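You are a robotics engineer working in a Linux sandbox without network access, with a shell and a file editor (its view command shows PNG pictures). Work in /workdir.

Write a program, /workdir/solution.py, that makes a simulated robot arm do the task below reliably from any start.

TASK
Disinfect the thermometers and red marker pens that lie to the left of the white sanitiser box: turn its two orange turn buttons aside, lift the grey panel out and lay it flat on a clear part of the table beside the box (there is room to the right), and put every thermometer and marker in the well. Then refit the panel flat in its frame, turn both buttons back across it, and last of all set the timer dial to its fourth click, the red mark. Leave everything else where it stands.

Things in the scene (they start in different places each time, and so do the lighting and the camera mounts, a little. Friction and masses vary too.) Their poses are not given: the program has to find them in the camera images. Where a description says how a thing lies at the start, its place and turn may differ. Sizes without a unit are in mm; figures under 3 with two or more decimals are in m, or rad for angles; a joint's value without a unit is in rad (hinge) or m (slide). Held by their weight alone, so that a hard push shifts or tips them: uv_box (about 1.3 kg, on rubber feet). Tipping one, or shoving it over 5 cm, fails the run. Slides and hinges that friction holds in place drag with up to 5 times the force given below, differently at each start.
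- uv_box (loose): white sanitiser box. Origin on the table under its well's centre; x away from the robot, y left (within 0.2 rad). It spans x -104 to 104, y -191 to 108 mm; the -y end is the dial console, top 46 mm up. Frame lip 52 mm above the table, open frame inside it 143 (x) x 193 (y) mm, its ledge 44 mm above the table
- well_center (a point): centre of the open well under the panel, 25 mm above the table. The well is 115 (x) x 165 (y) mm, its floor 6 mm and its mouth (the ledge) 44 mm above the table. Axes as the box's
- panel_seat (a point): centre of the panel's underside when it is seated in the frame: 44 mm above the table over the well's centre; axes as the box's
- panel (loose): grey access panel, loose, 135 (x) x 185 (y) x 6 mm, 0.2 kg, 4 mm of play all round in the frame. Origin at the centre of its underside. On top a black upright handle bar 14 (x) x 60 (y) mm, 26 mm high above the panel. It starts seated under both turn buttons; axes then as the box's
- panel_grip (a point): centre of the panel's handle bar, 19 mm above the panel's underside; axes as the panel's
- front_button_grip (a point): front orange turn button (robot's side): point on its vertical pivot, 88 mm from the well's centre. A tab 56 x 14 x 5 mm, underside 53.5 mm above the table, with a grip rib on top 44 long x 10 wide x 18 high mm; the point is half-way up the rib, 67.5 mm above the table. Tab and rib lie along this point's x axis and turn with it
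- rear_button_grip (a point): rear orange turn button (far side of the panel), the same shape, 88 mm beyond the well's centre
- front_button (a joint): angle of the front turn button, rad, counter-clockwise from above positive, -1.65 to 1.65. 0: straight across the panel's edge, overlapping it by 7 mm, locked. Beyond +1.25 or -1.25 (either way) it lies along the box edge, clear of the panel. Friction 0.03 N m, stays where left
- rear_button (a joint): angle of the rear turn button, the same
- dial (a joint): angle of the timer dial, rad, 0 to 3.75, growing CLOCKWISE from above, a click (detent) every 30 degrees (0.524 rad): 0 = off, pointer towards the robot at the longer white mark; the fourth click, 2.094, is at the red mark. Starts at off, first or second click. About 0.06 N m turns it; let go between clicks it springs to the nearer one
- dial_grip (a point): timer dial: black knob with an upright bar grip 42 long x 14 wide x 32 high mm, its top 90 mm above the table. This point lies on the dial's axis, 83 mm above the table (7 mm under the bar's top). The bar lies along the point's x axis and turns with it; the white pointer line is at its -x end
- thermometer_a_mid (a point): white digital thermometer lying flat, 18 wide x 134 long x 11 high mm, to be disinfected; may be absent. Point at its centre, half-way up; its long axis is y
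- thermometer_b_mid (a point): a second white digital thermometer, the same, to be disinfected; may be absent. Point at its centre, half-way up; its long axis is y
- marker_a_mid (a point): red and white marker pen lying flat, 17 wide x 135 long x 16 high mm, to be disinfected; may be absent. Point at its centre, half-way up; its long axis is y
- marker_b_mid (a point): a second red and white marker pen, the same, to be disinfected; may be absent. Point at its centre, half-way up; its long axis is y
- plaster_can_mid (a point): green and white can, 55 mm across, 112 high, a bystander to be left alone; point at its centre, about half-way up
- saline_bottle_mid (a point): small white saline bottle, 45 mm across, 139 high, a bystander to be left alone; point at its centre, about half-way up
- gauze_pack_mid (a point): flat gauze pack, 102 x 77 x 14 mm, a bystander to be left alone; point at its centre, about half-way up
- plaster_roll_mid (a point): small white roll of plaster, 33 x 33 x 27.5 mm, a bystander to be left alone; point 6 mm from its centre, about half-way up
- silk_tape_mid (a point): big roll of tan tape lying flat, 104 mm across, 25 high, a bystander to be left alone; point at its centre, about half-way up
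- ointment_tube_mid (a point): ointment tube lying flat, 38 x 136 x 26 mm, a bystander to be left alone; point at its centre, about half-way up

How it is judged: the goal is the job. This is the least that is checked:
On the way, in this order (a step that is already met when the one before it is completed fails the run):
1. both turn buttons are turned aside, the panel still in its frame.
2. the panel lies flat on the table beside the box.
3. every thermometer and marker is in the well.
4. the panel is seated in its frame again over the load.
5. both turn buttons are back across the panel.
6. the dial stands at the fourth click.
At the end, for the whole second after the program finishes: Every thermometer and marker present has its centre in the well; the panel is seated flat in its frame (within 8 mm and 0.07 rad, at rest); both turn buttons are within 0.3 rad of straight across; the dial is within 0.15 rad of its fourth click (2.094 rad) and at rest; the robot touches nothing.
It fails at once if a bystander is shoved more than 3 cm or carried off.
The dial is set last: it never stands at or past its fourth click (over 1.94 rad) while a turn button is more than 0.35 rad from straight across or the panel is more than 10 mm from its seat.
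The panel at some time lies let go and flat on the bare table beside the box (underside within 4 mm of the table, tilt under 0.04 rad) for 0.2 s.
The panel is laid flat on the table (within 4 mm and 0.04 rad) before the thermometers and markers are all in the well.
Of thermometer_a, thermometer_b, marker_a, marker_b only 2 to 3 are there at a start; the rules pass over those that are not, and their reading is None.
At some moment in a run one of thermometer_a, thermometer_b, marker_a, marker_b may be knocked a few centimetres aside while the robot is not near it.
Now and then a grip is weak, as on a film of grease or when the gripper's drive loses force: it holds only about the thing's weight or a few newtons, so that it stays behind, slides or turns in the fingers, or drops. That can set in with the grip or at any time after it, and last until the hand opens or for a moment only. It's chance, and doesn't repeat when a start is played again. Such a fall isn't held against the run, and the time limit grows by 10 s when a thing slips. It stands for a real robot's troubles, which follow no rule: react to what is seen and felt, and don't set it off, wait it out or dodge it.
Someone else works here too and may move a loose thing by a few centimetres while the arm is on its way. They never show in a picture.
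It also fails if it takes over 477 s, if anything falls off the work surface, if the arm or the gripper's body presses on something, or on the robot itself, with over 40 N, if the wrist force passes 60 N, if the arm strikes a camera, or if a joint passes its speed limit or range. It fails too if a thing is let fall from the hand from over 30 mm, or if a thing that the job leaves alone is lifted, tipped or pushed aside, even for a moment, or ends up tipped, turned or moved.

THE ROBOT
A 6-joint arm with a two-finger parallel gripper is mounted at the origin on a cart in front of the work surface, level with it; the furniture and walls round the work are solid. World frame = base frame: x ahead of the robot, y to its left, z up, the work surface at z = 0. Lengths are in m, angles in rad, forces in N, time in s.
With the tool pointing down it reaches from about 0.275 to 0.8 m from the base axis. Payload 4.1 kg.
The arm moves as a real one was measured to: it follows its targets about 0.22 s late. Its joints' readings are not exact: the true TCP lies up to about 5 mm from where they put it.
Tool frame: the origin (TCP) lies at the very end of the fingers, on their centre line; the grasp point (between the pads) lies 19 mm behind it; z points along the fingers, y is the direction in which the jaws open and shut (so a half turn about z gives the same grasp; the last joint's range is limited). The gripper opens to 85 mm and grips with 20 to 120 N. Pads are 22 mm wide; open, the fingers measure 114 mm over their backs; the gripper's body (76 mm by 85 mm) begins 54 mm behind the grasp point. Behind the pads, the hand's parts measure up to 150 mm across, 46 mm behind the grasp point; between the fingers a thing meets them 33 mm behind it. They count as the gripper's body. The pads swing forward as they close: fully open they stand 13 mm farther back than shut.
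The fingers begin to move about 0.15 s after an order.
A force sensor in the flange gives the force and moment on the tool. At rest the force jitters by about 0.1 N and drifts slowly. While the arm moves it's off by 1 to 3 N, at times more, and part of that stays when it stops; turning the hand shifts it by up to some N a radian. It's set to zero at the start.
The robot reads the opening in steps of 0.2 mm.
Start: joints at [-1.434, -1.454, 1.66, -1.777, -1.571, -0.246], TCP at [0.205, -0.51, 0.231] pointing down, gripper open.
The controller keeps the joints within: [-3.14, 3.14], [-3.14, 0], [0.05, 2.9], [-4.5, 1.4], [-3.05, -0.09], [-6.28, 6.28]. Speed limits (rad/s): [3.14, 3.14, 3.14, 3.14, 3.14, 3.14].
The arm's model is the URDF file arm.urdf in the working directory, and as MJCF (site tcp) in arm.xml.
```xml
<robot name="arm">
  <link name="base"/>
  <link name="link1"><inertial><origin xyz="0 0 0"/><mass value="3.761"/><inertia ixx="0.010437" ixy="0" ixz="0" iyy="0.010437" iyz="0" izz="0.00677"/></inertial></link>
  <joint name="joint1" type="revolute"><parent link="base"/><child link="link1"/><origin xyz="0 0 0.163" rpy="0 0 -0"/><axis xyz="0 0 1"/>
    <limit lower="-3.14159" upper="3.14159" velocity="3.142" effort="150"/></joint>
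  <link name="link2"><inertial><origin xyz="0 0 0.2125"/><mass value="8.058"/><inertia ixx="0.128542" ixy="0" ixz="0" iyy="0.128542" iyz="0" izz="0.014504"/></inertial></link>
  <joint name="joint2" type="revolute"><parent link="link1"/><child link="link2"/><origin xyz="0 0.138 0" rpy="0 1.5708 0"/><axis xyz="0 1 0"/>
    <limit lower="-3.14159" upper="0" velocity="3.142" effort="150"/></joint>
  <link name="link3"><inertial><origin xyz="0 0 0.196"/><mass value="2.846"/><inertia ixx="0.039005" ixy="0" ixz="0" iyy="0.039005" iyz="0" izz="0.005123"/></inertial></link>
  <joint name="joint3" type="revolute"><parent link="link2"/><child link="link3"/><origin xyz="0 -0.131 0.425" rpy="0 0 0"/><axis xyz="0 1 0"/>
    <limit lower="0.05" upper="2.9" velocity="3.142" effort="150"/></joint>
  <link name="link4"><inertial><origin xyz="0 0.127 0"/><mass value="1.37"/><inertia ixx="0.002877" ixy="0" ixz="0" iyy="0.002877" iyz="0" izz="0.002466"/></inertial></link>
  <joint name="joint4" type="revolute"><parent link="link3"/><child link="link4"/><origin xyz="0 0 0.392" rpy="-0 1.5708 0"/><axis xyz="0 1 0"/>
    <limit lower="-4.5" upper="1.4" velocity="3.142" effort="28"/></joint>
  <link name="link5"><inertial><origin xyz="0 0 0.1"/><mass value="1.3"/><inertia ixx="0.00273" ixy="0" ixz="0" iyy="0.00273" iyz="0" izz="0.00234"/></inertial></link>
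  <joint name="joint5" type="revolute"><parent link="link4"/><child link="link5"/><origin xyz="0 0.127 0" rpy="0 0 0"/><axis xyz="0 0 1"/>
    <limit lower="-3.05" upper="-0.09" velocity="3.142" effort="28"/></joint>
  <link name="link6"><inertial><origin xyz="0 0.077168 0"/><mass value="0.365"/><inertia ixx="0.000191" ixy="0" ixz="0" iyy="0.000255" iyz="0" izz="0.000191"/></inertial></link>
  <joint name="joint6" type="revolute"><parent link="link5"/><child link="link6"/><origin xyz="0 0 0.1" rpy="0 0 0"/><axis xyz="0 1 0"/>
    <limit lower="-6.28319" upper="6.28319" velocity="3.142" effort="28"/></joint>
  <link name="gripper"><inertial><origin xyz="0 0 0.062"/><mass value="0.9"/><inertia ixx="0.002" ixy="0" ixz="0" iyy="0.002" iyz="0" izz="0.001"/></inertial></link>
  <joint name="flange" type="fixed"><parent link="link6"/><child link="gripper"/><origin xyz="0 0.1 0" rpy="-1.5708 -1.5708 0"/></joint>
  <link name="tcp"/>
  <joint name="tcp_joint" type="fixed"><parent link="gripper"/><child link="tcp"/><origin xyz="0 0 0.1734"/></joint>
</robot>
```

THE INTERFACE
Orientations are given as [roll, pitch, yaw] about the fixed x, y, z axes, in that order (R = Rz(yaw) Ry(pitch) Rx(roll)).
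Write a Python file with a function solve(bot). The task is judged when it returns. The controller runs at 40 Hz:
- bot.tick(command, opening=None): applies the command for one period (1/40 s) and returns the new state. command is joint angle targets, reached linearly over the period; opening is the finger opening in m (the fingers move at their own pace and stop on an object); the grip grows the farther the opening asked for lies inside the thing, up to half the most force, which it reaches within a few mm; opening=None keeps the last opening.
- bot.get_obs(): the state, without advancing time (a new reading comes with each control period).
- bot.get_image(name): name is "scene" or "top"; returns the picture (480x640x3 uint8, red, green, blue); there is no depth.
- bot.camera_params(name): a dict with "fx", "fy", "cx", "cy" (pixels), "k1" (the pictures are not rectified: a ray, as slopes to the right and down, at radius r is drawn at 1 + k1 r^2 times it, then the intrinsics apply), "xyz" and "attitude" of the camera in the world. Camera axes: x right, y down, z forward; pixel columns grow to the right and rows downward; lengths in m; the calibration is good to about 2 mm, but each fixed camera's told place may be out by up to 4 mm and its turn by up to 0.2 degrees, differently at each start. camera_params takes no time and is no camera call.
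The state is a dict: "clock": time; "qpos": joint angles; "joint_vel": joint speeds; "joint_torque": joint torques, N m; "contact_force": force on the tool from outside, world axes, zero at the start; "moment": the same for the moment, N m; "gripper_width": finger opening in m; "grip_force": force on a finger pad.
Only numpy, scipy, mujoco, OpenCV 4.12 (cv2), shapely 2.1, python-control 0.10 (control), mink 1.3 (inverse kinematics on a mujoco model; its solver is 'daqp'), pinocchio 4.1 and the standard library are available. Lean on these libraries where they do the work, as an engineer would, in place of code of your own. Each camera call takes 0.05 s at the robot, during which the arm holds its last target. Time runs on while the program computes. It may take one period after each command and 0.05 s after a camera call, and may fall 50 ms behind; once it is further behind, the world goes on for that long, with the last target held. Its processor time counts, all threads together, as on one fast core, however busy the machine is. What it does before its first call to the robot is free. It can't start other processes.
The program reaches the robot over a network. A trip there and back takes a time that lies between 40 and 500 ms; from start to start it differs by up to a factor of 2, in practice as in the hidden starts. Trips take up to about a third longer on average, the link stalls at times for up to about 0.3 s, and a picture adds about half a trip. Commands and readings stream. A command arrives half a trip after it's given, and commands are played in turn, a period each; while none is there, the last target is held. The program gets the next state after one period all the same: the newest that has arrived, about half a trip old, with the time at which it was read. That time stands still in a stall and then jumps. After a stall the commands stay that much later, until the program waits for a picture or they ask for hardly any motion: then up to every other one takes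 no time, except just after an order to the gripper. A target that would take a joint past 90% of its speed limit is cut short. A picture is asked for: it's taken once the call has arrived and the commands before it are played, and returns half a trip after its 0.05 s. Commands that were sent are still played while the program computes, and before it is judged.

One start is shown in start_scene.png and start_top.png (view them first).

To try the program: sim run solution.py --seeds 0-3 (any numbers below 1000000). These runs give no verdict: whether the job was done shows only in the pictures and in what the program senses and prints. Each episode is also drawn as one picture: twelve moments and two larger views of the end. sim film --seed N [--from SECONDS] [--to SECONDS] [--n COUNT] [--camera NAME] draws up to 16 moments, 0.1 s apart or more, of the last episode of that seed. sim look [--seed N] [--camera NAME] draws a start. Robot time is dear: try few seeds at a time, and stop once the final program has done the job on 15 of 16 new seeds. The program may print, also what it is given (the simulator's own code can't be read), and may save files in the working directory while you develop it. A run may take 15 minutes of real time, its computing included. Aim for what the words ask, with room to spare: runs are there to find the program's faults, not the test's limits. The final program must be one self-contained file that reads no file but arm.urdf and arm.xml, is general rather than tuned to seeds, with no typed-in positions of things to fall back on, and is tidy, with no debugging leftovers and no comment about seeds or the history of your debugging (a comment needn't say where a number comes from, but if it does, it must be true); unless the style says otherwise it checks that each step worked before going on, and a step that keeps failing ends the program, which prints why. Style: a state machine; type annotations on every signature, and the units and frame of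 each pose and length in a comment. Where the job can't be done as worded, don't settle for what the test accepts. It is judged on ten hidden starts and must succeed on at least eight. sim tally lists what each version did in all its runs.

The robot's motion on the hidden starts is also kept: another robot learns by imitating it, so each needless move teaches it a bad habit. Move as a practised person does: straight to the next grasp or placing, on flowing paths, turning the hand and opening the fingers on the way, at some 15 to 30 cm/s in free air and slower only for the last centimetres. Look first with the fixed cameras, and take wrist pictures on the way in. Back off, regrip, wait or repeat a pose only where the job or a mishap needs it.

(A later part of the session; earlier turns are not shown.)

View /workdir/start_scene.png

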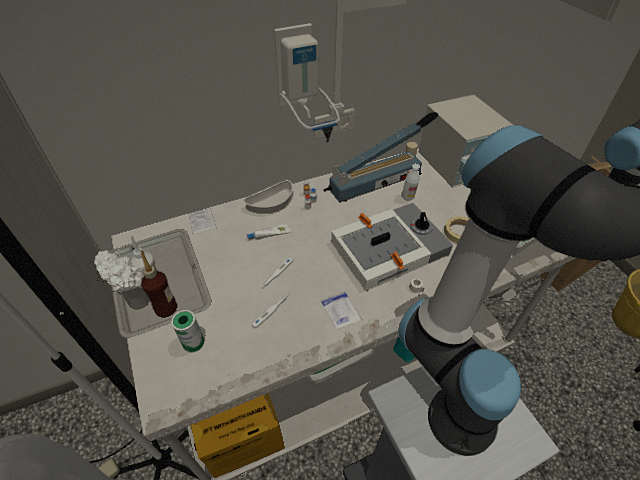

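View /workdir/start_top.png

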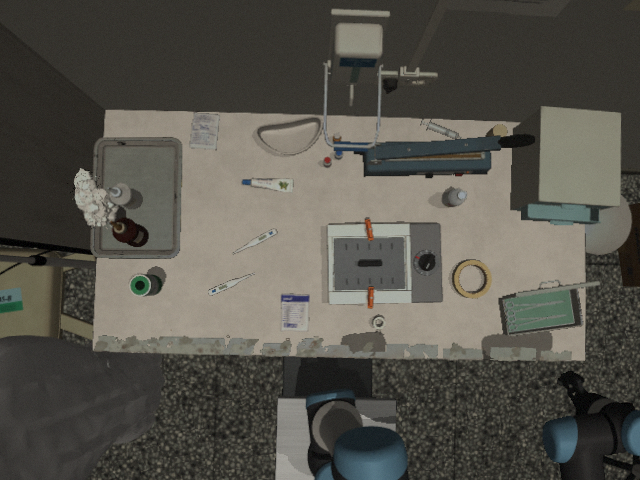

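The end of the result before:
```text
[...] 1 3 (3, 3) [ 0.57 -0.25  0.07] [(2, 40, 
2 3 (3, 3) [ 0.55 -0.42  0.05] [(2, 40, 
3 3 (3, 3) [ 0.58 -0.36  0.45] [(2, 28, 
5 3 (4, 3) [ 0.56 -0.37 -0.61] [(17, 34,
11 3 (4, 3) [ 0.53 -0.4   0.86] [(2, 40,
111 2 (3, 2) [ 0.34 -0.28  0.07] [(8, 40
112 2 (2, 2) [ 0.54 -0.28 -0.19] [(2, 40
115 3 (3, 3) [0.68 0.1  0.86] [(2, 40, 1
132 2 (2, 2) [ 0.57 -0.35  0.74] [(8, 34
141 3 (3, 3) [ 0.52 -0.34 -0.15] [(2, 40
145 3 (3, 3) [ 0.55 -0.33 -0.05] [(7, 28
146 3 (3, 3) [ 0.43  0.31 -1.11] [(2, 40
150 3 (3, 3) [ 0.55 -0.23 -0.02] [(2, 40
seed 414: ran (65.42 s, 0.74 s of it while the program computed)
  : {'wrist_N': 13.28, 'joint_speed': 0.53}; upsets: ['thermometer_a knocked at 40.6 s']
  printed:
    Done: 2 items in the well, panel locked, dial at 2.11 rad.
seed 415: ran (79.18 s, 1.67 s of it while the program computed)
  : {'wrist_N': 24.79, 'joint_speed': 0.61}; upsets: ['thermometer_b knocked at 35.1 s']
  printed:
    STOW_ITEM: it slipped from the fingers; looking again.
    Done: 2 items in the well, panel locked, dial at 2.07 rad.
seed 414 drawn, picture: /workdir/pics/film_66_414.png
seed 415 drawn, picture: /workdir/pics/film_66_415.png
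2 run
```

```bash
cd /workdir; md5sum solution.py; for r in 500-503 504-507; do sim run solution.py --seeds $r | sed 's/peaks (forces[^)]*)//' | tee -a final.log; done
```

```text
51fe5448646ee55ceb73f5f42dc75958  solution.py
seed 500: ran (68.1 s, 0.72 s of it while the program computed)
  : {'wrist_N': 19.31, 'joint_speed': 0.61}; upsets: ['thermometer_a was moved 22 mm at 24.4 s']
  printed:
    Done: 2 items in the well, panel locked, dial at 2.13 rad.
seed 501: ran (88.46 s, 1.98 s of it while the program computed)
  : {'wrist_N': 40.38, 'joint_speed': 0.53}; upsets: ['marker_b knocked at 12.6 s']
  printed:
    PICK_ITEM: the marker is not where it was; looking again.
    Done: 3 items in the well, panel locked, dial at 2.09 rad.
seed 502: ran (72.39 s, 0.76 s of it while the program computed)
  : {'wrist_N': 23.39, 'joint_speed': 0.49}; upsets: ['marker_a was moved 20 mm at 4.6 s', 'marker_a knocked at 51.9 s']
  printed:
    STOW_ITEM: it stayed behind; looking again.
    Done: 2 items in the well, panel locked, dial at 2.07 rad.
seed 503: ran (73.55 s, 0.82 s of it while the program computed)
  : {'wrist_N': 23.16, 'joint_speed': 0.5}; upsets: ['marker_b knocked at 52.0 s']
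  printed:
    Done: 3 items in the well, panel locked, dial at 2.12 rad.
seed 500 drawn, picture: /workdir/pics/film_70_500.png
seed 501 drawn, picture: /workdir/pics/film_70_501.png
seed 502 drawn, picture: /workdir/pics/film_70_502.png
seed 503 drawn, picture: /workdir/pics/film_70_503.png
4 run
seed 504: ran (78.75 s, 1.63 s of it while the program computed)
  : {'wrist_N': 21.78, 'joint_speed': 0.54}; upsets: ['thermometer_a knocked at 59.1 s']
  printed:
    SEAT_PANEL: the panel caught on the frame; looking again.
    Done: 2 items in the well, panel locked, dial at 2.17 rad.
seed 505: ran (78.34 s, 0.91 s of it while the program computed)
  : {'wrist_N': 20.99, 'joint_speed': 0.52}; upsets: ['marker_a knocked at 33.3 s']
  printed:
    Done: 3 items in the well, panel locked, dial at 2.08 rad.
seed 506: ran (74.12 s, 0.88 s of it while the program computed)
  : {'wrist_N': 17.55, 'joint_speed': 0.46}; upsets: ['thermometer_b was moved 34 mm at 25.4 s', 'marker_a knocked at 36.7 s']
  printed:
    Done: 2 items in the well, panel locked, dial at 2.16 rad.
seed 507: ran (101.37 s, 1.62 s of it while the program computed)
  : {'wrist_N': 25.94, 'joint_speed': 0.47}; upsets: ['marker_a knocked at 14.4 s']
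  printed:
    SEAT_PANEL: the panel caught on the frame; looking again.
    Done: 3 items in the well, panel locked, dial at 2.13 rad.
seed 504 drawn, picture: /workdir/pics/film_74_504.png
seed 505 drawn, picture: /workdir/pics/film_74_505.png
seed 506 drawn, picture: /workdir/pics/film_74_506.png
seed 507 drawn, picture: /workdir/pics/film_74_507.png
4 run
```

```bash
cd /workdir; for r in 508-511 512-515; do sim run solution.py --seeds $r | sed 's/peaks (forces[^)]*)//' | tee -a final.log; done; sim film --seed 504 --from 44 --to 60 --n 8 --camera scene; sim film --seed 501 --from 22 --to 62 --n 12 --camera scene
```

```text
seed 508: ran (68.64 s, 0.88 s of it while the program computed)
  : {'wrist_N': 19.59, 'joint_speed': 0.49}; upsets: ['thermometer_a was moved 34 mm at 25.6 s']
  printed:
    Done: 2 items in the well, panel locked, dial at 2.19 rad.
seed 509: ran (67.57 s, 0.75 s of it while the program computed)
  : {'wrist_N': 16.31, 'joint_speed': 0.59}; upsets: ['thermometer_b knocked at 17.2 s']
  printed:
    Done: 2 items in the well, panel locked, dial at 2.11 rad.
seed 510: ran (79.03 s, 0.74 s of it while the program computed)
  : {'wrist_N': 23.29, 'joint_speed': 0.47}; upsets: ['marker_b knocked at 43.1 s']
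  printed:
    Done: 3 items in the well, panel locked, dial at 2.11 rad.
seed 511: ran (66.86 s, 0.65 s of it while the program computed)
  : {'wrist_N': 18.34, 'joint_speed': 0.55}
  printed:
    Done: 2 items in the well, panel locked, dial at 2.09 rad.
seed 508 drawn, picture: /workdir/pics/film_78_508.png
seed 509 drawn, picture: /workdir/pics/film_78_509.png
seed 510 drawn, picture: /workdir/pics/film_78_510.png
seed 511 drawn, picture: /workdir/pics/film_78_511.png
4 run
seed 512: ran (82.3 s, 1.4 s of it while the program computed)
  : {'wrist_N': 21.54, 'joint_speed': 0.61}; upsets: ['thermometer_b knocked at 61.5 s']
  printed:
    SEAT_PANEL: the panel caught on the frame; looking again.
    Done: 2 items in the well, panel locked, dial at 2.15 rad.
seed 513: ran (82.58 s, 0.78 s of it while the program computed)
  : {'wrist_N': 12.75, 'joint_speed': 0.52}; upsets: ['thermometer_a was moved 31 mm at 38.0 s']
  printed:
    Done: 3 items in the well, panel locked, dial at 2.18 rad.
seed 514: ran (72.51 s, 0.54 s of it while the program computed)
  : {'wrist_N': 20.4, 'joint_speed': 0.5}
  printed:
    Done: 2 items in the well, panel locked, dial at 2.12 rad.
seed 515: ran (75.52 s, 0.7 s of it while the program computed)
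  : {'wrist_N': 11.81, 'joint_speed': 0.43}; upsets: ['thermometer_b knocked at 37.9 s']
  printed:
    STOW_ITEM: it stayed behind; looking again.
    Done: 3 items in the well, panel locked, dial at 2.11 rad.
seed 512 drawn, picture: /workdir/pics/film_82_512.png
seed 513 drawn, picture: /workdir/pics/film_82_513.png
seed 514 drawn, picture: /workdir/pics/film_82_514.png
seed 515 drawn, picture: /workdir/pics/film_82_515.png
4 run
picture: /workdir/pics/part_2_504.png
picture: /workdir/pics/part_3_501.png
```

```bash
cd /workdir; python3 - <<'E'
import cv2,glob,numpy as np
o=[]
for s in range(500,516):
    im=cv2.imread(glob.glob(f'pics/film_*_{s}.png')[0])[675+110:675+350,80:560].copy(); cv2.putText(im,str(s),(5,20),0,.7,(0,255,255),2);o.append(im)
cv2.imwrite('m.png',np.vstack([np.hstack(o[i:i+4]) for i in range(0,16,4)]))
E
sim tally solution.py | tail -20; md5sum solution.py; grep -niE "seed|debug|DBG" solution.py
```

View /workdir/m.png

View /workdir/pics/part_2_504.png

View /workdir/pics/part_3_501.png

```text
versions 1-13: 35 runs
version 14, tr/t203.py: 1 runs, on seeds 203; peak wrist force 20 N, highest fall 7 mm, largest shift of a thing to be left alone 0 mm
version 15, tr/t4.py: 1 runs, on seeds 4; peak wrist force 12 N, highest fall 18 mm, largest shift of a thing to be left alone 0 mm
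version 16, tr/t4.py: 1 runs, on seeds 4; peak wrist force 17 N, highest fall 44 mm, largest shift of a thing to be left alone 0 mm
version 17, solution.py: 4 runs, on seeds 300-303; peak wrist force 29 N, highest fall 11 mm, largest shift of a thing to be left alone 0 mm
version 18, tr/t301.py: 1 runs, on seeds 301; peak wrist force 16 N, highest fall 0 mm, largest shift of a thing to be left alone 0 mm
version 19, tr/t302.py: 1 runs, on seeds 302; peak wrist force 20 N, highest fall 2 mm, largest shift of a thing to be left alone 0 mm
version 20, tr/t303.py: 1 runs, on seeds 303; peak wrist force 12 N, highest fall 0 mm, largest shift of a thing to be left alone 0 mm
version 21, solution.py: 16 runs, on seeds 400-415; peak wrist force 42 N, highest fall 11 mm, largest shift of a thing to be left alone 0 mm
version 22, tr/t414.py: 1 runs, on seeds 414; peak wrist force 1 N, highest fall 0 mm, largest shift of a thing to be left alone 0 mm
version 23, tr/t410.py: 1 runs, on seeds 410; peak wrist force 8 N, highest fall 0 mm, largest shift of a thing to be left alone 0 mm
version 24, tr/t415.py: 1 runs, on seeds 415; peak wrist force 44 N, highest fall 7 mm, largest shift of a thing to be left alone 0 mm
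version 25, solution.py as it stands: 18 runs, on seeds 414-415,500-515; peak wrist force 40 N, highest fall 28 mm, largest shift of a thing to be left alone 0 mm
51fe5448646ee55ceb73f5f42dc75958  solution.py
```

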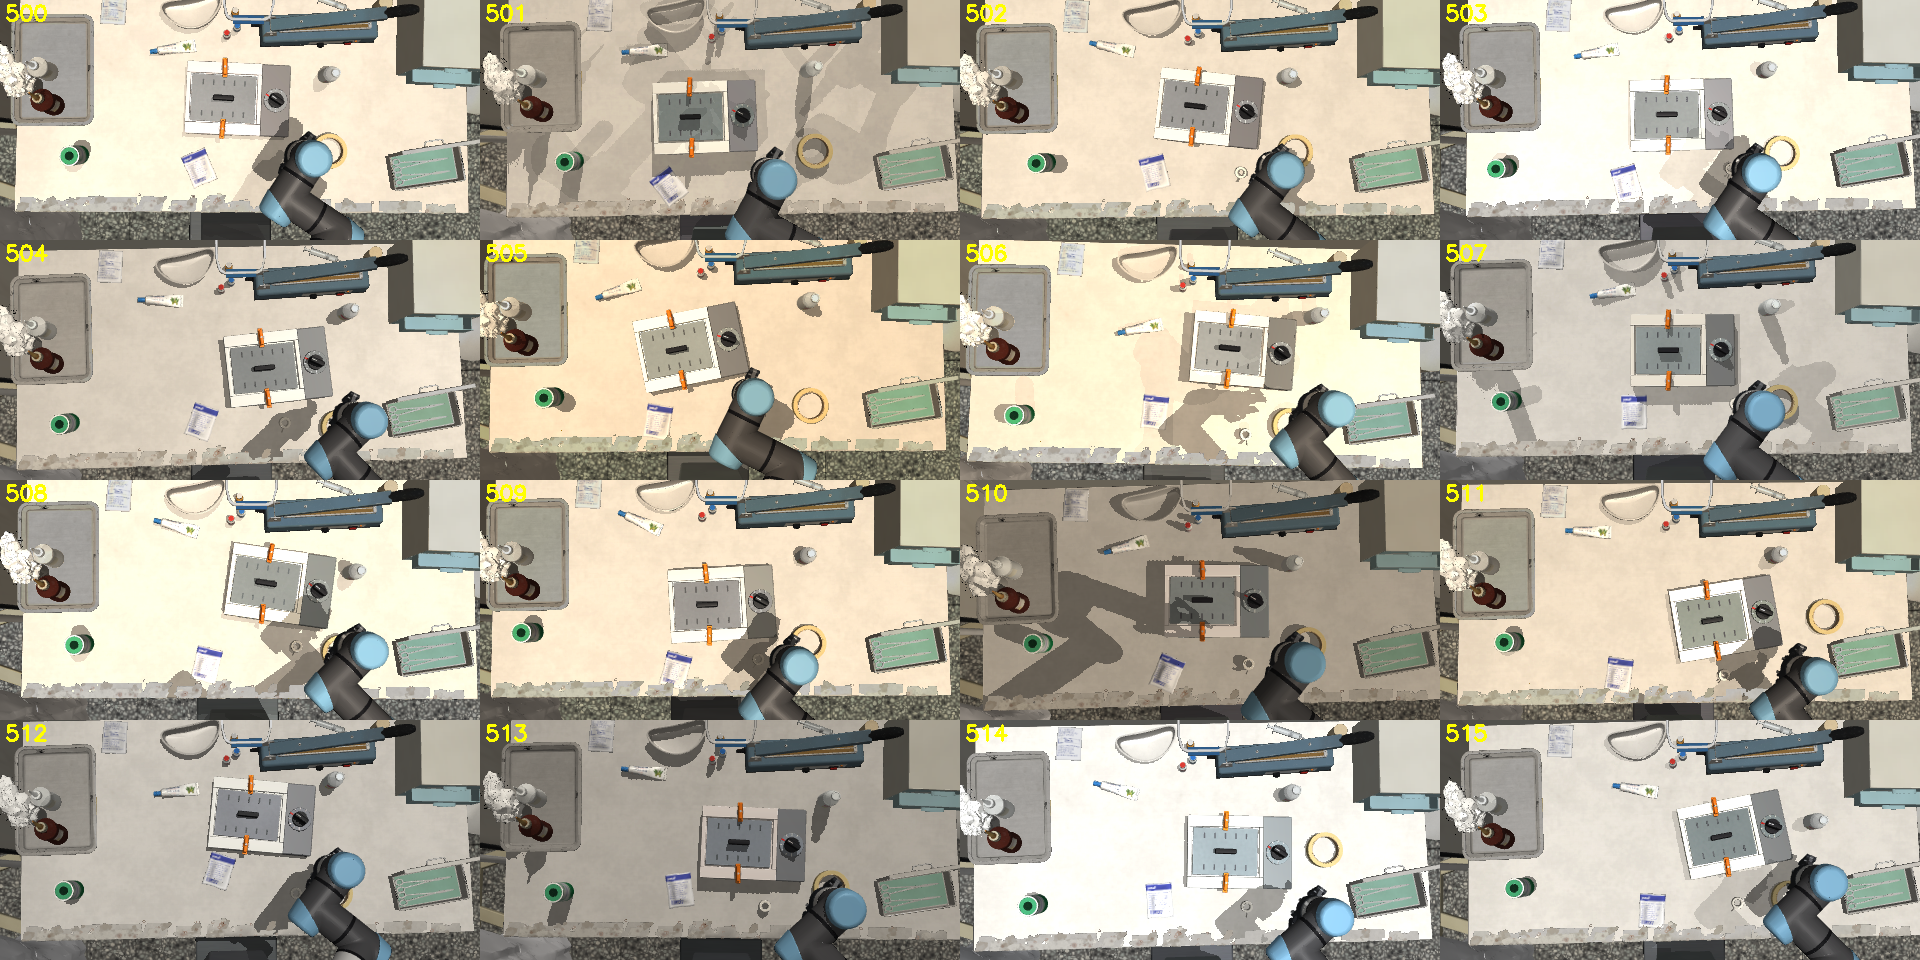

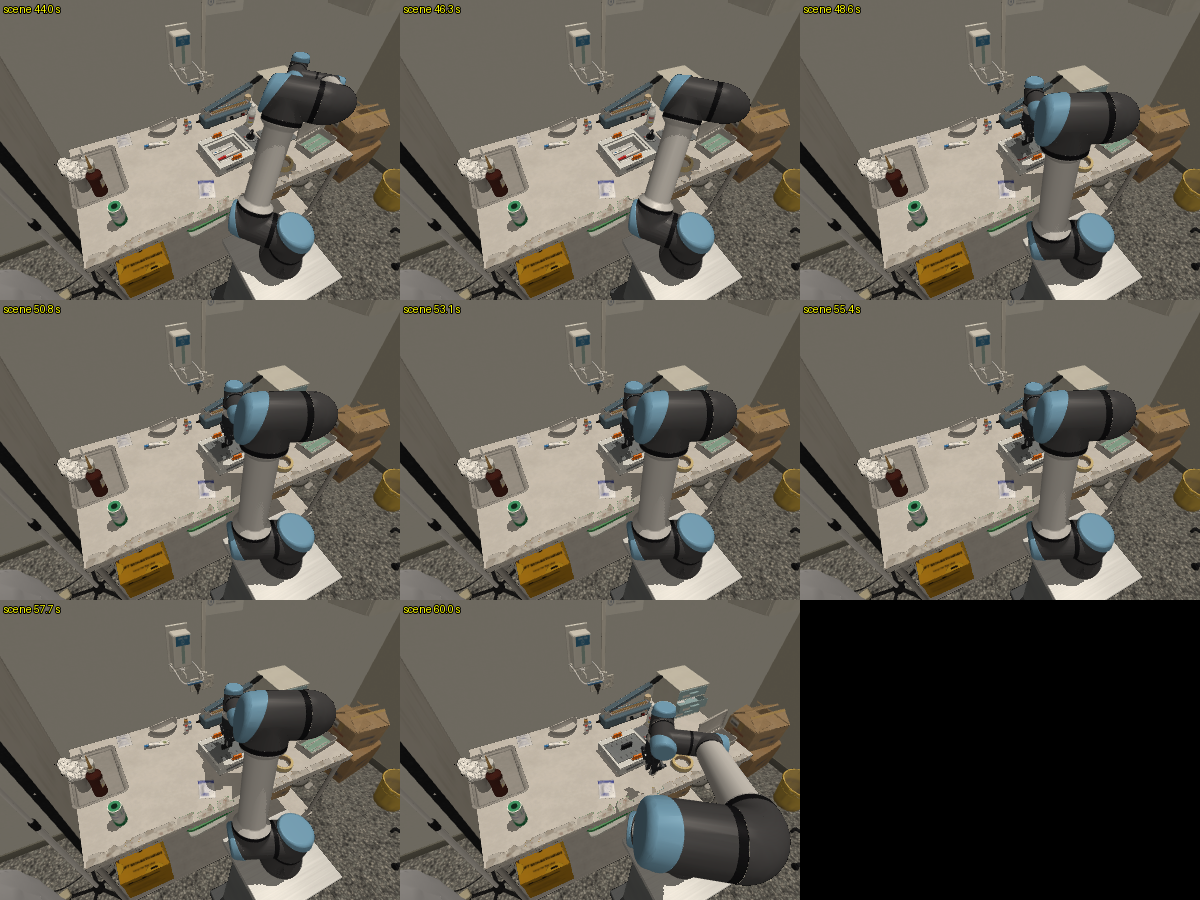

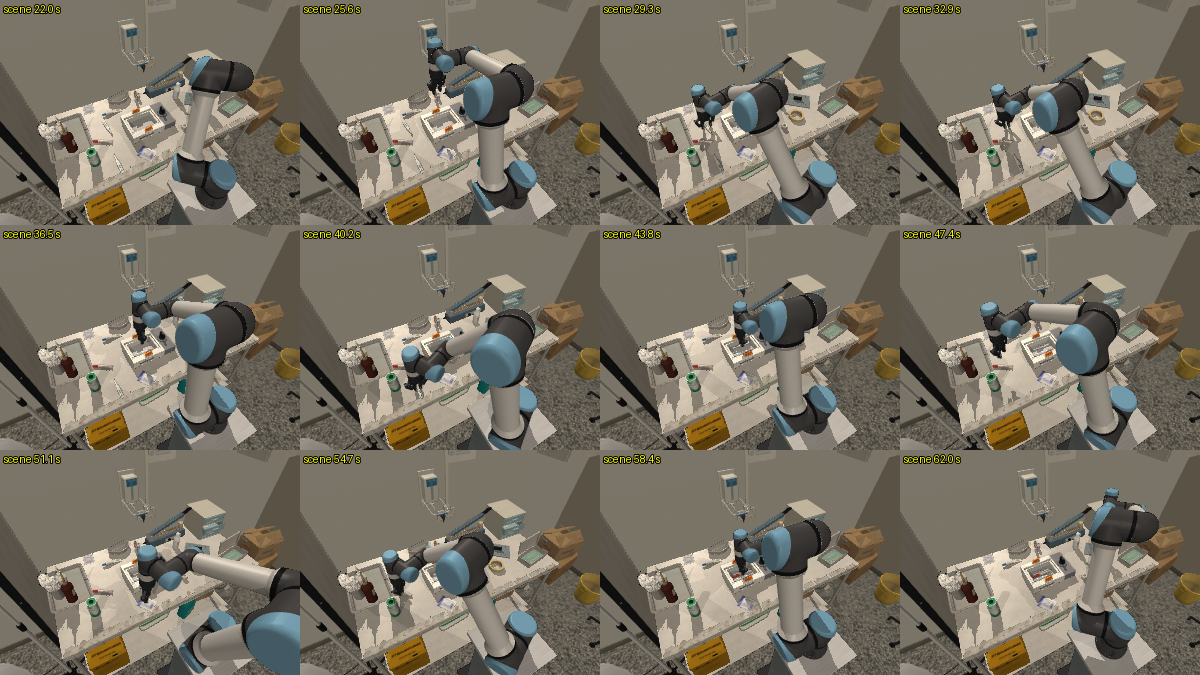

